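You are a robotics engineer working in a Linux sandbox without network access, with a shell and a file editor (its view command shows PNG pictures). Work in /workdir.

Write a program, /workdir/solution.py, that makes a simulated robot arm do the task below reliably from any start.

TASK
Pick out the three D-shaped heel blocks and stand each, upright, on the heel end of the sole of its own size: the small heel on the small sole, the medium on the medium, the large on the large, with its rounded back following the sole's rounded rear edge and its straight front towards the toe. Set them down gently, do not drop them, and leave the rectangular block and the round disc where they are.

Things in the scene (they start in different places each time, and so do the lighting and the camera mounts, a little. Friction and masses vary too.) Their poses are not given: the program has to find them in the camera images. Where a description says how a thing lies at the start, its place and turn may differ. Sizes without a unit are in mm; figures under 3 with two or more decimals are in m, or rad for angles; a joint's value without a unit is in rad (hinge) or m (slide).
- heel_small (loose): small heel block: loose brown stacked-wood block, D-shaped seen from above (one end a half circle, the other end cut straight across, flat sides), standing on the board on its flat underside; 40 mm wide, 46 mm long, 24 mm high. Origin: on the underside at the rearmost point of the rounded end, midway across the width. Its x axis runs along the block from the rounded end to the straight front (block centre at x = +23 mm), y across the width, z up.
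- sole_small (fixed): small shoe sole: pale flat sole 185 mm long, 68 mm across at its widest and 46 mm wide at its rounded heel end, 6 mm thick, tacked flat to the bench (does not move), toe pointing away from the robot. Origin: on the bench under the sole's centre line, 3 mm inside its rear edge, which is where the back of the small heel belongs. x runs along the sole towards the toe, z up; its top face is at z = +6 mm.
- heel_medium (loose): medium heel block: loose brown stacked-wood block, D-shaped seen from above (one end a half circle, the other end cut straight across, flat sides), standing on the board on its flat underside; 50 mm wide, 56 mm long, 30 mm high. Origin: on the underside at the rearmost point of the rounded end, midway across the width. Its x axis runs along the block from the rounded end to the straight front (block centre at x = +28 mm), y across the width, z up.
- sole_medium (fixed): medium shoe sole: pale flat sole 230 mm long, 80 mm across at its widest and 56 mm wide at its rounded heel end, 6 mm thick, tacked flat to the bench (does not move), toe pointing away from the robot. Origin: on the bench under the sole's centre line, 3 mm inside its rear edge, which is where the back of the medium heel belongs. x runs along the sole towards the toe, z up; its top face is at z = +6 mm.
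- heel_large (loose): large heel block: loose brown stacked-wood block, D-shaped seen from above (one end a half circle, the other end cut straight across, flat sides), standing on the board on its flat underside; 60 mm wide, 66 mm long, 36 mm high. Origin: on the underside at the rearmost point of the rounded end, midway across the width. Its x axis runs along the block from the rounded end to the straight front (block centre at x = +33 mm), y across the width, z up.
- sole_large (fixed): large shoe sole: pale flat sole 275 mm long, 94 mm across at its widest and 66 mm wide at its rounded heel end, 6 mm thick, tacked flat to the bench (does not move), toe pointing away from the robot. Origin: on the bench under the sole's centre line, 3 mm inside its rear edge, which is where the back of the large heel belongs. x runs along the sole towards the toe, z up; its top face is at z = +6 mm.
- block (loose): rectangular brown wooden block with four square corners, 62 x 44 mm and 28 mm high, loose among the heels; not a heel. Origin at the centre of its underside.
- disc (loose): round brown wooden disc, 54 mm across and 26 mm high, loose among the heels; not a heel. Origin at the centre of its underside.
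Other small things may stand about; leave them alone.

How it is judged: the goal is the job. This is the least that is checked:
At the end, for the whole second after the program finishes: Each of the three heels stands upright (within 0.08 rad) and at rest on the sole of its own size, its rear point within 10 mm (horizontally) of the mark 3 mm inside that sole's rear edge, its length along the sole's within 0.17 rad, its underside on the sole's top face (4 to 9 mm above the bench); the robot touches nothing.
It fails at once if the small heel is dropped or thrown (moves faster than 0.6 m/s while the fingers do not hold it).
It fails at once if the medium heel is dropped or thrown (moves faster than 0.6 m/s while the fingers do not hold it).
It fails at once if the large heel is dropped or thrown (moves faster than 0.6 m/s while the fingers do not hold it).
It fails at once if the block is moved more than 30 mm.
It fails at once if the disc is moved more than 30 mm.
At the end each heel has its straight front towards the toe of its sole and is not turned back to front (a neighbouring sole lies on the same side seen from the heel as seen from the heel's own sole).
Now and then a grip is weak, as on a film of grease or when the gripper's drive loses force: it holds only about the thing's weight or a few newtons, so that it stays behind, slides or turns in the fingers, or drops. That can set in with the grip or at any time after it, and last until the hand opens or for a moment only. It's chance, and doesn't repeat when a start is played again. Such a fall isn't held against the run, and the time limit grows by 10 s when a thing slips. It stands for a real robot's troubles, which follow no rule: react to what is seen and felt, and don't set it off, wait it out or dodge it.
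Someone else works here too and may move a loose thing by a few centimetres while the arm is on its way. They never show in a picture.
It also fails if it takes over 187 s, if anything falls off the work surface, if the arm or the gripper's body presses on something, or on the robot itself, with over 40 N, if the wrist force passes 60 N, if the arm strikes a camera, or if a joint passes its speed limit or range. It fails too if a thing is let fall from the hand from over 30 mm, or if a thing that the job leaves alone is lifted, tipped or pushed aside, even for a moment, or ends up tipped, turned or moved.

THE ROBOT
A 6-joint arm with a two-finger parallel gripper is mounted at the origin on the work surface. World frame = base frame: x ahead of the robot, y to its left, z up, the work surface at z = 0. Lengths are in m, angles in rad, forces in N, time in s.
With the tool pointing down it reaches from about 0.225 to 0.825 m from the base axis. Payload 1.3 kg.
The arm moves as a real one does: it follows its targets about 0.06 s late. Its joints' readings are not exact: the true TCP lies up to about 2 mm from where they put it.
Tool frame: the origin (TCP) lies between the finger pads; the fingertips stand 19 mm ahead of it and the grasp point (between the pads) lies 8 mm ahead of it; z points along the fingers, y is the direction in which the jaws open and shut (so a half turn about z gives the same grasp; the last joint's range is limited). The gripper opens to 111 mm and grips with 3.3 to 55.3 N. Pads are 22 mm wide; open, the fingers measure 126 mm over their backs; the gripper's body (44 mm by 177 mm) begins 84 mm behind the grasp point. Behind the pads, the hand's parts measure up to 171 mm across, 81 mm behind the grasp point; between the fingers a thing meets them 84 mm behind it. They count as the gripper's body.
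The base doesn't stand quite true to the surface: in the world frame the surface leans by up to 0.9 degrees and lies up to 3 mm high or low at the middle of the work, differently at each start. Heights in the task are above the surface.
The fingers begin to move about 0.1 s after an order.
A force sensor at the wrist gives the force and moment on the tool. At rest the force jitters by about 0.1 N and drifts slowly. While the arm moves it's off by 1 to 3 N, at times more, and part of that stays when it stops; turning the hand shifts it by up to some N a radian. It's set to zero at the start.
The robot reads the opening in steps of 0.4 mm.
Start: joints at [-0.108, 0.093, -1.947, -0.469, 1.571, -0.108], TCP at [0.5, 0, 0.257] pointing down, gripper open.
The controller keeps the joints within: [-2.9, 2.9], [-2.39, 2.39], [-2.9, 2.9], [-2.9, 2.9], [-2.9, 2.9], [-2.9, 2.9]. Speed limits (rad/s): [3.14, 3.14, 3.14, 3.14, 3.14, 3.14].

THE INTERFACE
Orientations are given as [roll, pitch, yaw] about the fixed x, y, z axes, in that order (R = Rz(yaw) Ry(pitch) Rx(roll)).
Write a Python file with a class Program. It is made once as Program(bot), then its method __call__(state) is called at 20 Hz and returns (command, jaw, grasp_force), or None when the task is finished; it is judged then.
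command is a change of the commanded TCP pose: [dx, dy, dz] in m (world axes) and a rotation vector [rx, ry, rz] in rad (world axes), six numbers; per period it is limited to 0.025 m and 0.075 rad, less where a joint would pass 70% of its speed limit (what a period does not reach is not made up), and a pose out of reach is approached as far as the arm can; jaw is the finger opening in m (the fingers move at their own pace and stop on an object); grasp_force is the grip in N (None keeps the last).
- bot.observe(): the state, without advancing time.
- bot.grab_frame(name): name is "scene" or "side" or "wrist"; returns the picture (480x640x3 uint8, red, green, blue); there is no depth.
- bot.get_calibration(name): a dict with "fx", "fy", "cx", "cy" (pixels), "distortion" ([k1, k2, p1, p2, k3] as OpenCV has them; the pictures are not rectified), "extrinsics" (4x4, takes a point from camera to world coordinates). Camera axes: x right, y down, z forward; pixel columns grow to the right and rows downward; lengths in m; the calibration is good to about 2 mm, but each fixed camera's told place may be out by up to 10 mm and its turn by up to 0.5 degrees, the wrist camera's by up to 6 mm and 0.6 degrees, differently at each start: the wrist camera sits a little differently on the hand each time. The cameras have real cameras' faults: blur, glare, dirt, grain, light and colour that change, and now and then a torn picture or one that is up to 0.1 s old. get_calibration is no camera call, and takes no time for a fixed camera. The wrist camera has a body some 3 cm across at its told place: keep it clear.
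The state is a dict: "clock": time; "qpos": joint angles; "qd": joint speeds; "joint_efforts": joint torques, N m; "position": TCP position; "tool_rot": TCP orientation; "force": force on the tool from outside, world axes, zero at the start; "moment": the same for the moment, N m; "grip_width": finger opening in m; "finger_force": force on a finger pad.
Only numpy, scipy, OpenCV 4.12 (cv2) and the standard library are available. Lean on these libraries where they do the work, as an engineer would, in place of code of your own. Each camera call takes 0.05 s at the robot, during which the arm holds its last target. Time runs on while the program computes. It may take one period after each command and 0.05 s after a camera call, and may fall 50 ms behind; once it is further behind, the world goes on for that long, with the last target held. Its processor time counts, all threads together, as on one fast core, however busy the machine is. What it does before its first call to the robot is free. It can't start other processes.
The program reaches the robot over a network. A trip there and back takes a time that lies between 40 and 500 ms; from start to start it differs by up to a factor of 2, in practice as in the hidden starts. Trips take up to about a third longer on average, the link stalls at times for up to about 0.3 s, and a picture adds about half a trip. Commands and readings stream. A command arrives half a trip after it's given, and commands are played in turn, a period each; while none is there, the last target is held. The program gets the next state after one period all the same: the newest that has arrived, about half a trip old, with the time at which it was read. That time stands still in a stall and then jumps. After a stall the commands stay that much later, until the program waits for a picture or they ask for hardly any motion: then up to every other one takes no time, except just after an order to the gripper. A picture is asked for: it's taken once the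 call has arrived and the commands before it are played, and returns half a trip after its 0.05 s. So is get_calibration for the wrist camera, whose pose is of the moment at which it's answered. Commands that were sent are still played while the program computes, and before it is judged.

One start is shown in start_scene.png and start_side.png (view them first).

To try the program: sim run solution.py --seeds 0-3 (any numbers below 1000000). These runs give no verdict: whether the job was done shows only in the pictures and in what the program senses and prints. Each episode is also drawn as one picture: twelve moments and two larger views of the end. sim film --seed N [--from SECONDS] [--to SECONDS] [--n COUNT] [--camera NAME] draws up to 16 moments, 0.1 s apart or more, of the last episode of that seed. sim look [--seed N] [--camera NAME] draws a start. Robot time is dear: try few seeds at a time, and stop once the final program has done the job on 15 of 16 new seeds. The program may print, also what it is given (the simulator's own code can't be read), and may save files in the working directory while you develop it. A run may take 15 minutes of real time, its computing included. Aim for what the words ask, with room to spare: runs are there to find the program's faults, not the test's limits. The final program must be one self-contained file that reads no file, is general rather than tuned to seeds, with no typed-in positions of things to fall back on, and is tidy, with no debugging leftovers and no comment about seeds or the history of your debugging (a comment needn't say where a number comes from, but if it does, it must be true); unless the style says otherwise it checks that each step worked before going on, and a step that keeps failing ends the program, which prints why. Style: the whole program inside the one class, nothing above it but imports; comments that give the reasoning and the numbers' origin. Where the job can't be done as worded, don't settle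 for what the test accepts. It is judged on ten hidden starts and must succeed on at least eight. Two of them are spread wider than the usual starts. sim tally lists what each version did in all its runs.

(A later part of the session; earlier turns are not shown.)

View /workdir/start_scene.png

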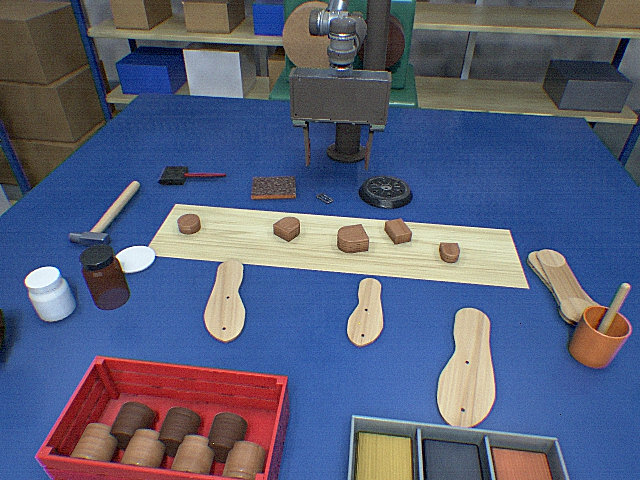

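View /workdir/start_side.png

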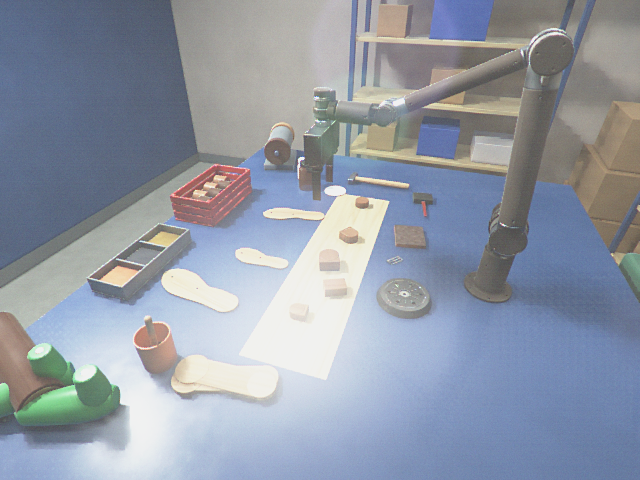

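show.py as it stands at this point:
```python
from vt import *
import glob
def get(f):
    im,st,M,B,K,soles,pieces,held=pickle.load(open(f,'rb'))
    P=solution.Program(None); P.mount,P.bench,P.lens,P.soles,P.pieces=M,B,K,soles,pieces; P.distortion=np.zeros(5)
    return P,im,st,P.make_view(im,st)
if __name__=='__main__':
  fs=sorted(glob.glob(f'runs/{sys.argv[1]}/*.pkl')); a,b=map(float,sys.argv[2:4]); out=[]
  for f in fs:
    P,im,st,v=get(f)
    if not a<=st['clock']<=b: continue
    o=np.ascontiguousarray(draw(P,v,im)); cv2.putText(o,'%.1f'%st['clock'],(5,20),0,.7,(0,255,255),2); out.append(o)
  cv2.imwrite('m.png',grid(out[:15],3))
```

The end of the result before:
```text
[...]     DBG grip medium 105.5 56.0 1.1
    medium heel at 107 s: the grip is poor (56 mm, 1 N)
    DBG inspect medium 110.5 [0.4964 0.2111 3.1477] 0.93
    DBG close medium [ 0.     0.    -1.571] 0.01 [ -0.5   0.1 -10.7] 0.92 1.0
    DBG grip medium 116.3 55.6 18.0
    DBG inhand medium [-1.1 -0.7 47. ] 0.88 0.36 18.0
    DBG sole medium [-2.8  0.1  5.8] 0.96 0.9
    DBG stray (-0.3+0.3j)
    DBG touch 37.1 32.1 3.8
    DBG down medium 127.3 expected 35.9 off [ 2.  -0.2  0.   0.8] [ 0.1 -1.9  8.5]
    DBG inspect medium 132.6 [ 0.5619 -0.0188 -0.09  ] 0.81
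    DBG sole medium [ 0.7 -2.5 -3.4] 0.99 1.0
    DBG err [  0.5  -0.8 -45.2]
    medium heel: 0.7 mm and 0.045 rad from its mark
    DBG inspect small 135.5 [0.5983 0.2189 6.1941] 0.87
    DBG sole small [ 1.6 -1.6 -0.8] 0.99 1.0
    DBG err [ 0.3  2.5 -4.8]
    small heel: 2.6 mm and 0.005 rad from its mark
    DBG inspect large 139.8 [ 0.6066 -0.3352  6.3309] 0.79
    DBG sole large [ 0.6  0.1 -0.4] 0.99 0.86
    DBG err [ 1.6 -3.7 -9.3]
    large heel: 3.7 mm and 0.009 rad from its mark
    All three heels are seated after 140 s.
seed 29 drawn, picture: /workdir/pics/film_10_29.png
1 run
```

```bash
cd /workdir; cat > t2.py <<'E'
from show import *
import glob
def near(tag,t):
    fs=sorted(glob.glob(f'runs/{tag}/*.pkl')); return min(fs,key=lambda f:abs(float(f.split('/')[-1][:-4])-t))
def maps(im):
    r,g,b=cv2.split(np.log(cv2.GaussianBlur(im.astype(np.float32),(0,0),1)+6)); return r,g,b
if __name__=='__main__':
  out=[]
  for tag,t,n in ((3,93.9,'large'),(3,135.5,'small'),(2,36.2,'small'),(2,58.4,'medium'),(2,82.8,'large'),(1,52.2,'small')):
    P,im,st,v=get(near(tag,t)); f=P.identify(v,P.spot(P.seat(n)))[n]
    e=P.trace(v,P.shapes[n],np.append(f.pose,0)[None],f.base,3); u,w=P.project(P.camera(v),e.points.real,e.points.imag,e.z); cu,cw=u.mean(),w.mean()
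    r,g,b=maps(im); G=lambda x,s:cv2.cvtColor(np.clip((x-np.median(x[int(cw)-10:int(cw)+10,int(cu)-10:int(cu)+10]))*s+190,0,255).astype(np.uint8),8)
    for k,I in enumerate([np.clip(im[...,::-1]*(110/im[:330].mean()),0,255).astype(np.uint8),G(np.nan_to_num(v.brown),700),G(r-g-.35*(g-b),500),G(r-g-.75*(g-b),500),G(r-g-1.0*(g-b),500)]):
      c=cv2.warpAffine(I,np.array([[3,0,160-3*cu],[0,3,160-3*cw]],float),(320,320),flags=cv2.INTER_CUBIC)
      if k<2:
        for a,b_ in zip(u[0],w[0]): cv2.circle(c,(int(160+3*(a-cu)+.5),int(160+3*(b_-cw)+.5)),1,(255,255,0),-1)
      out.append(c)
  cv2.imwrite('m.png',grid(out,5))
E
python3 t2.py; cp m.png m1.png; python3 show.py 3 40 92
```

View /workdir/m1.png

View /workdir/m.png

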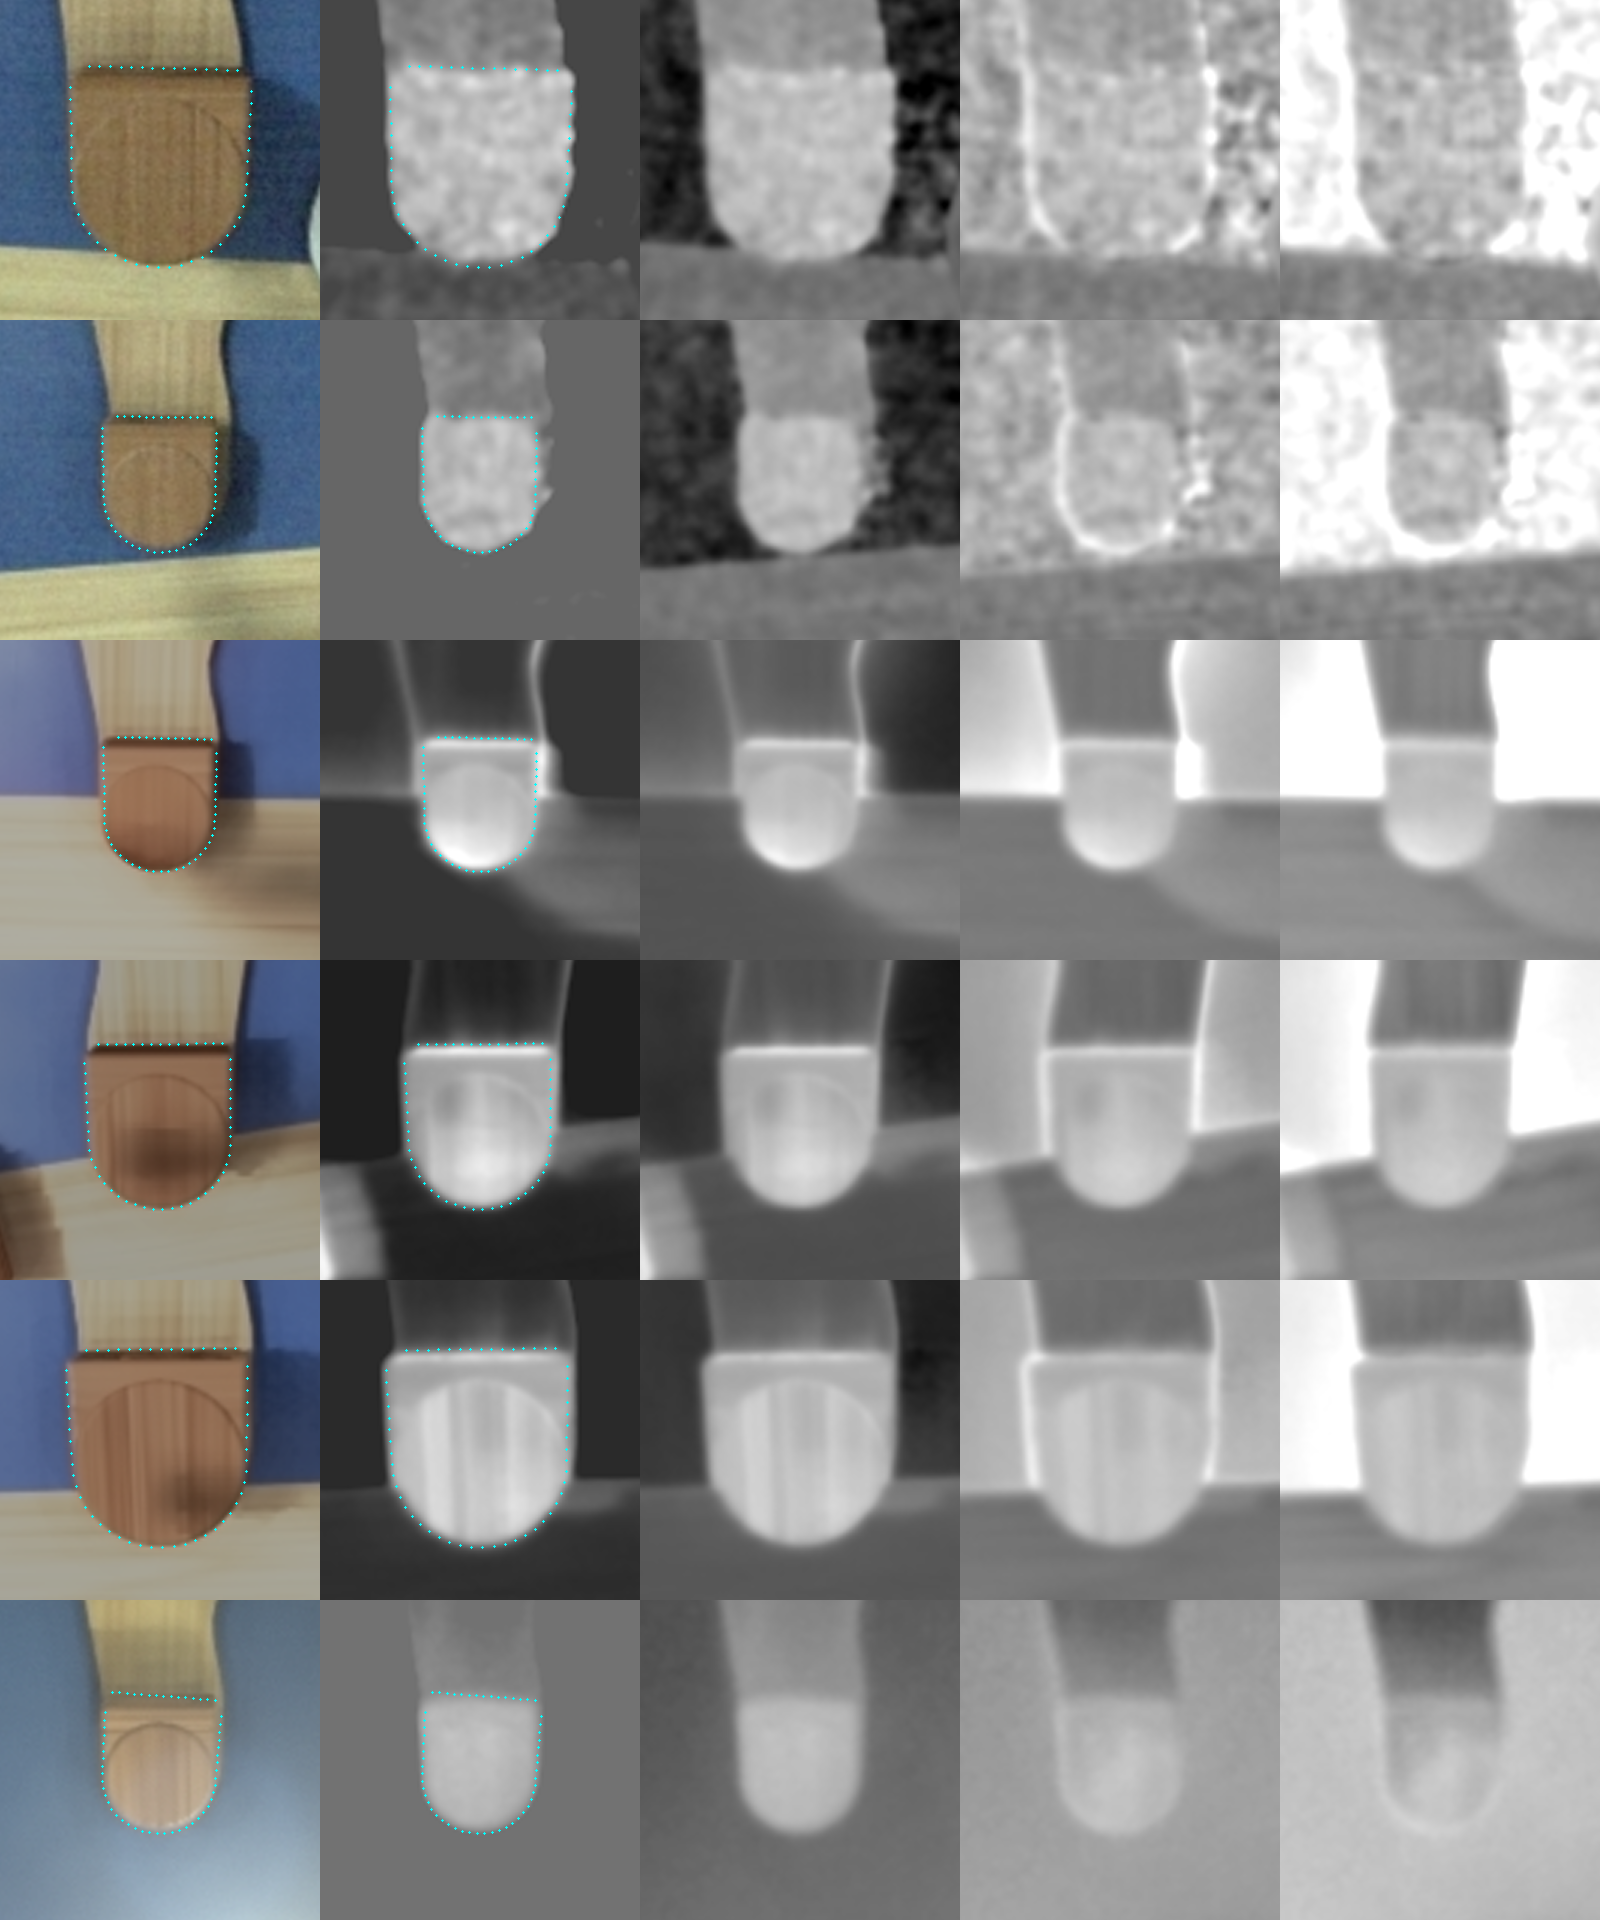

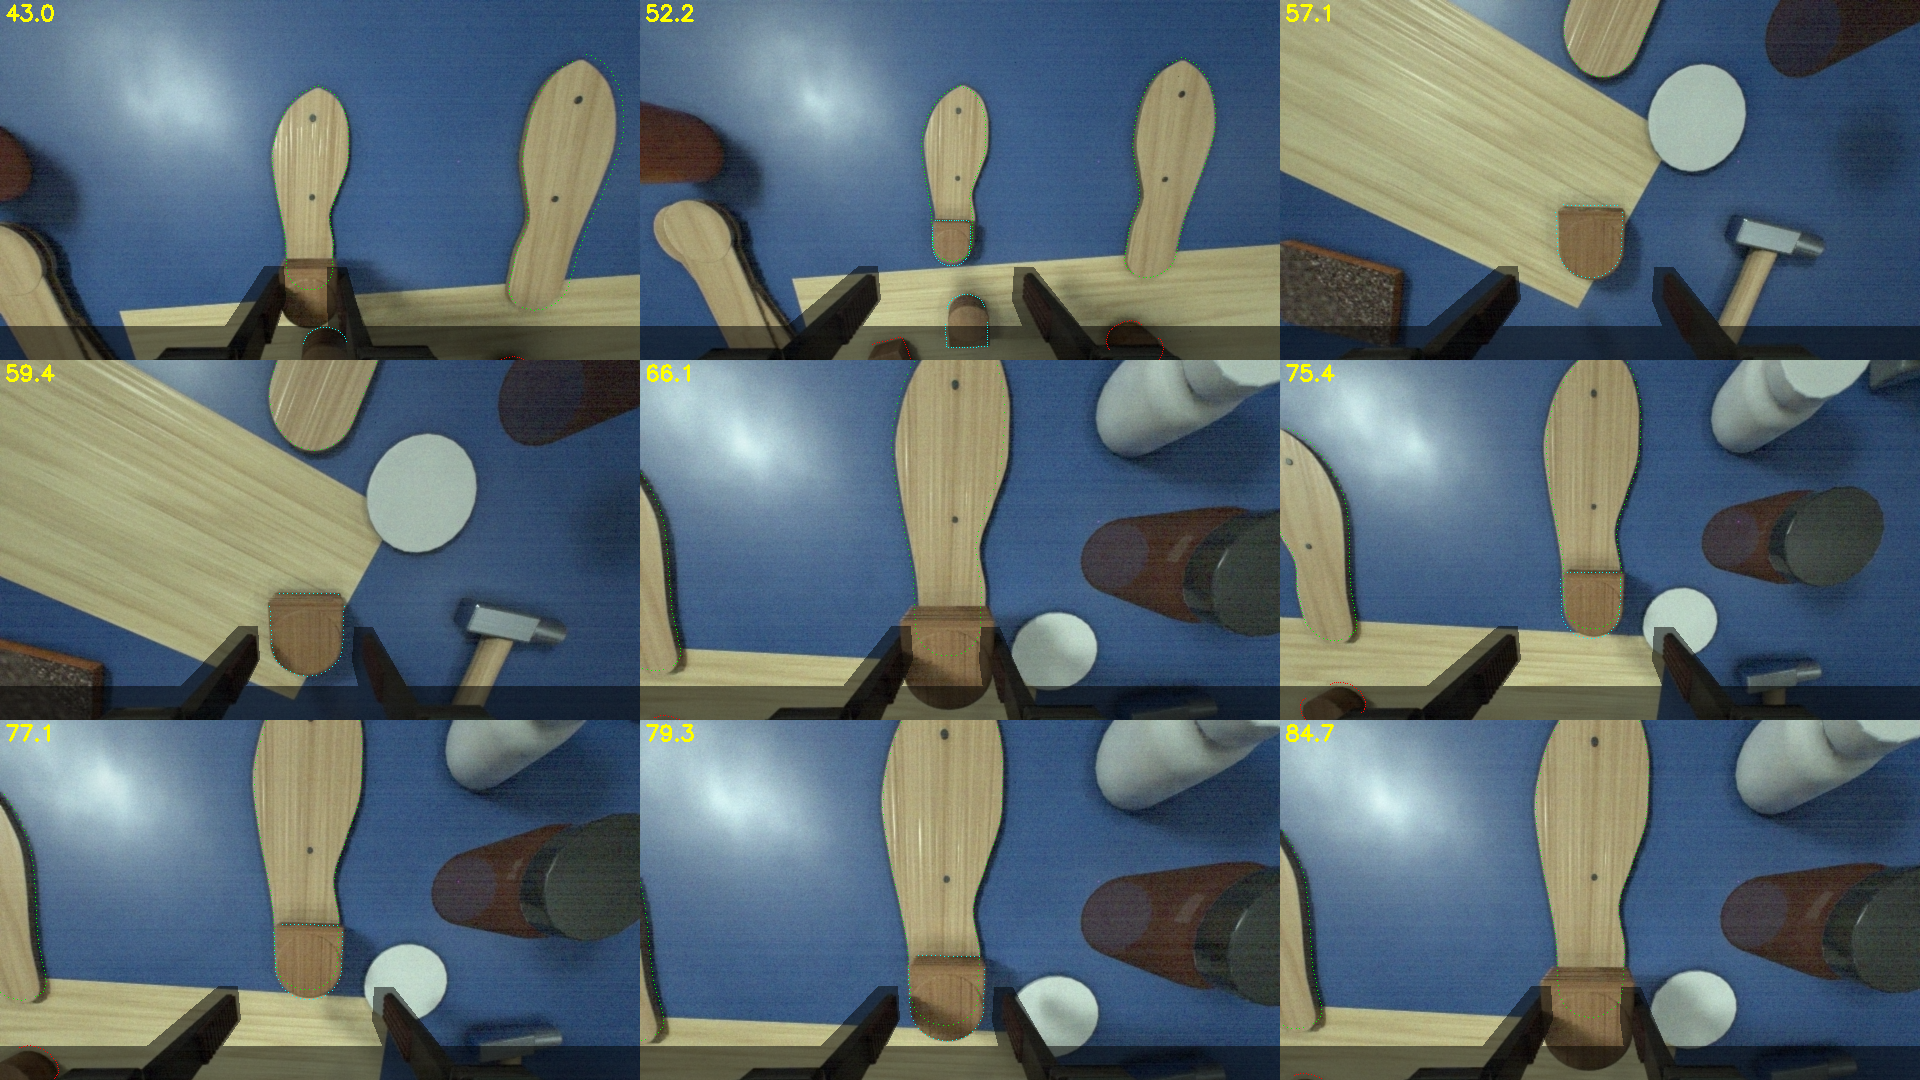

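```bash
cd /workdir; cat > t3.py <<'E'
from t2 import *
out=[]
for tag,t,n in ((3,43,'small'),(3,84.7,'large'),(1,44,'small'),(1,24,'large'),(2,28,'small'),(2,51,'medium'),(0,29,'large'),(0,60.9,'small')):
    P,im,st,v=get(near(tag,t)); now=P.on_bench(v.tool); hang=.022+P.PIECES[n][2]/4
    pose=P.compose(now[[0,1,3]],(-.005,0,0)); sh=P.shapes[n]; cu,cw=310,285
    I=np.clip(im[...,::-1]*(130/im[:330].mean()),0,255).astype(np.uint8); I[np.isnan(v.pale)]+=20
    c=cv2.warpAffine(I,np.array([[3.5,0,240-3.5*cu],[0,3.5,240-3.5*cw]],float),(480,480),flags=cv2.INTER_CUBIC)
    p=P.place_points(pose,sh.points)
    for z,col in((now[2]-hang,(0,255,0)),(now[2]-hang+sh.height,(255,255,0))):
      u,w=P.project(P.camera(v),p.real,p.imag,z)
      for a,b_ in zip(u,w): cv2.circle(c,(int(240+3.5*(a-cu)+.5),int(240+3.5*(b_-cw)+.5)),1,col,-1)
    out.append(c)
cv2.imwrite('m.png',grid(out,4))
E
python3 t3.py
```

View /workdir/m.png

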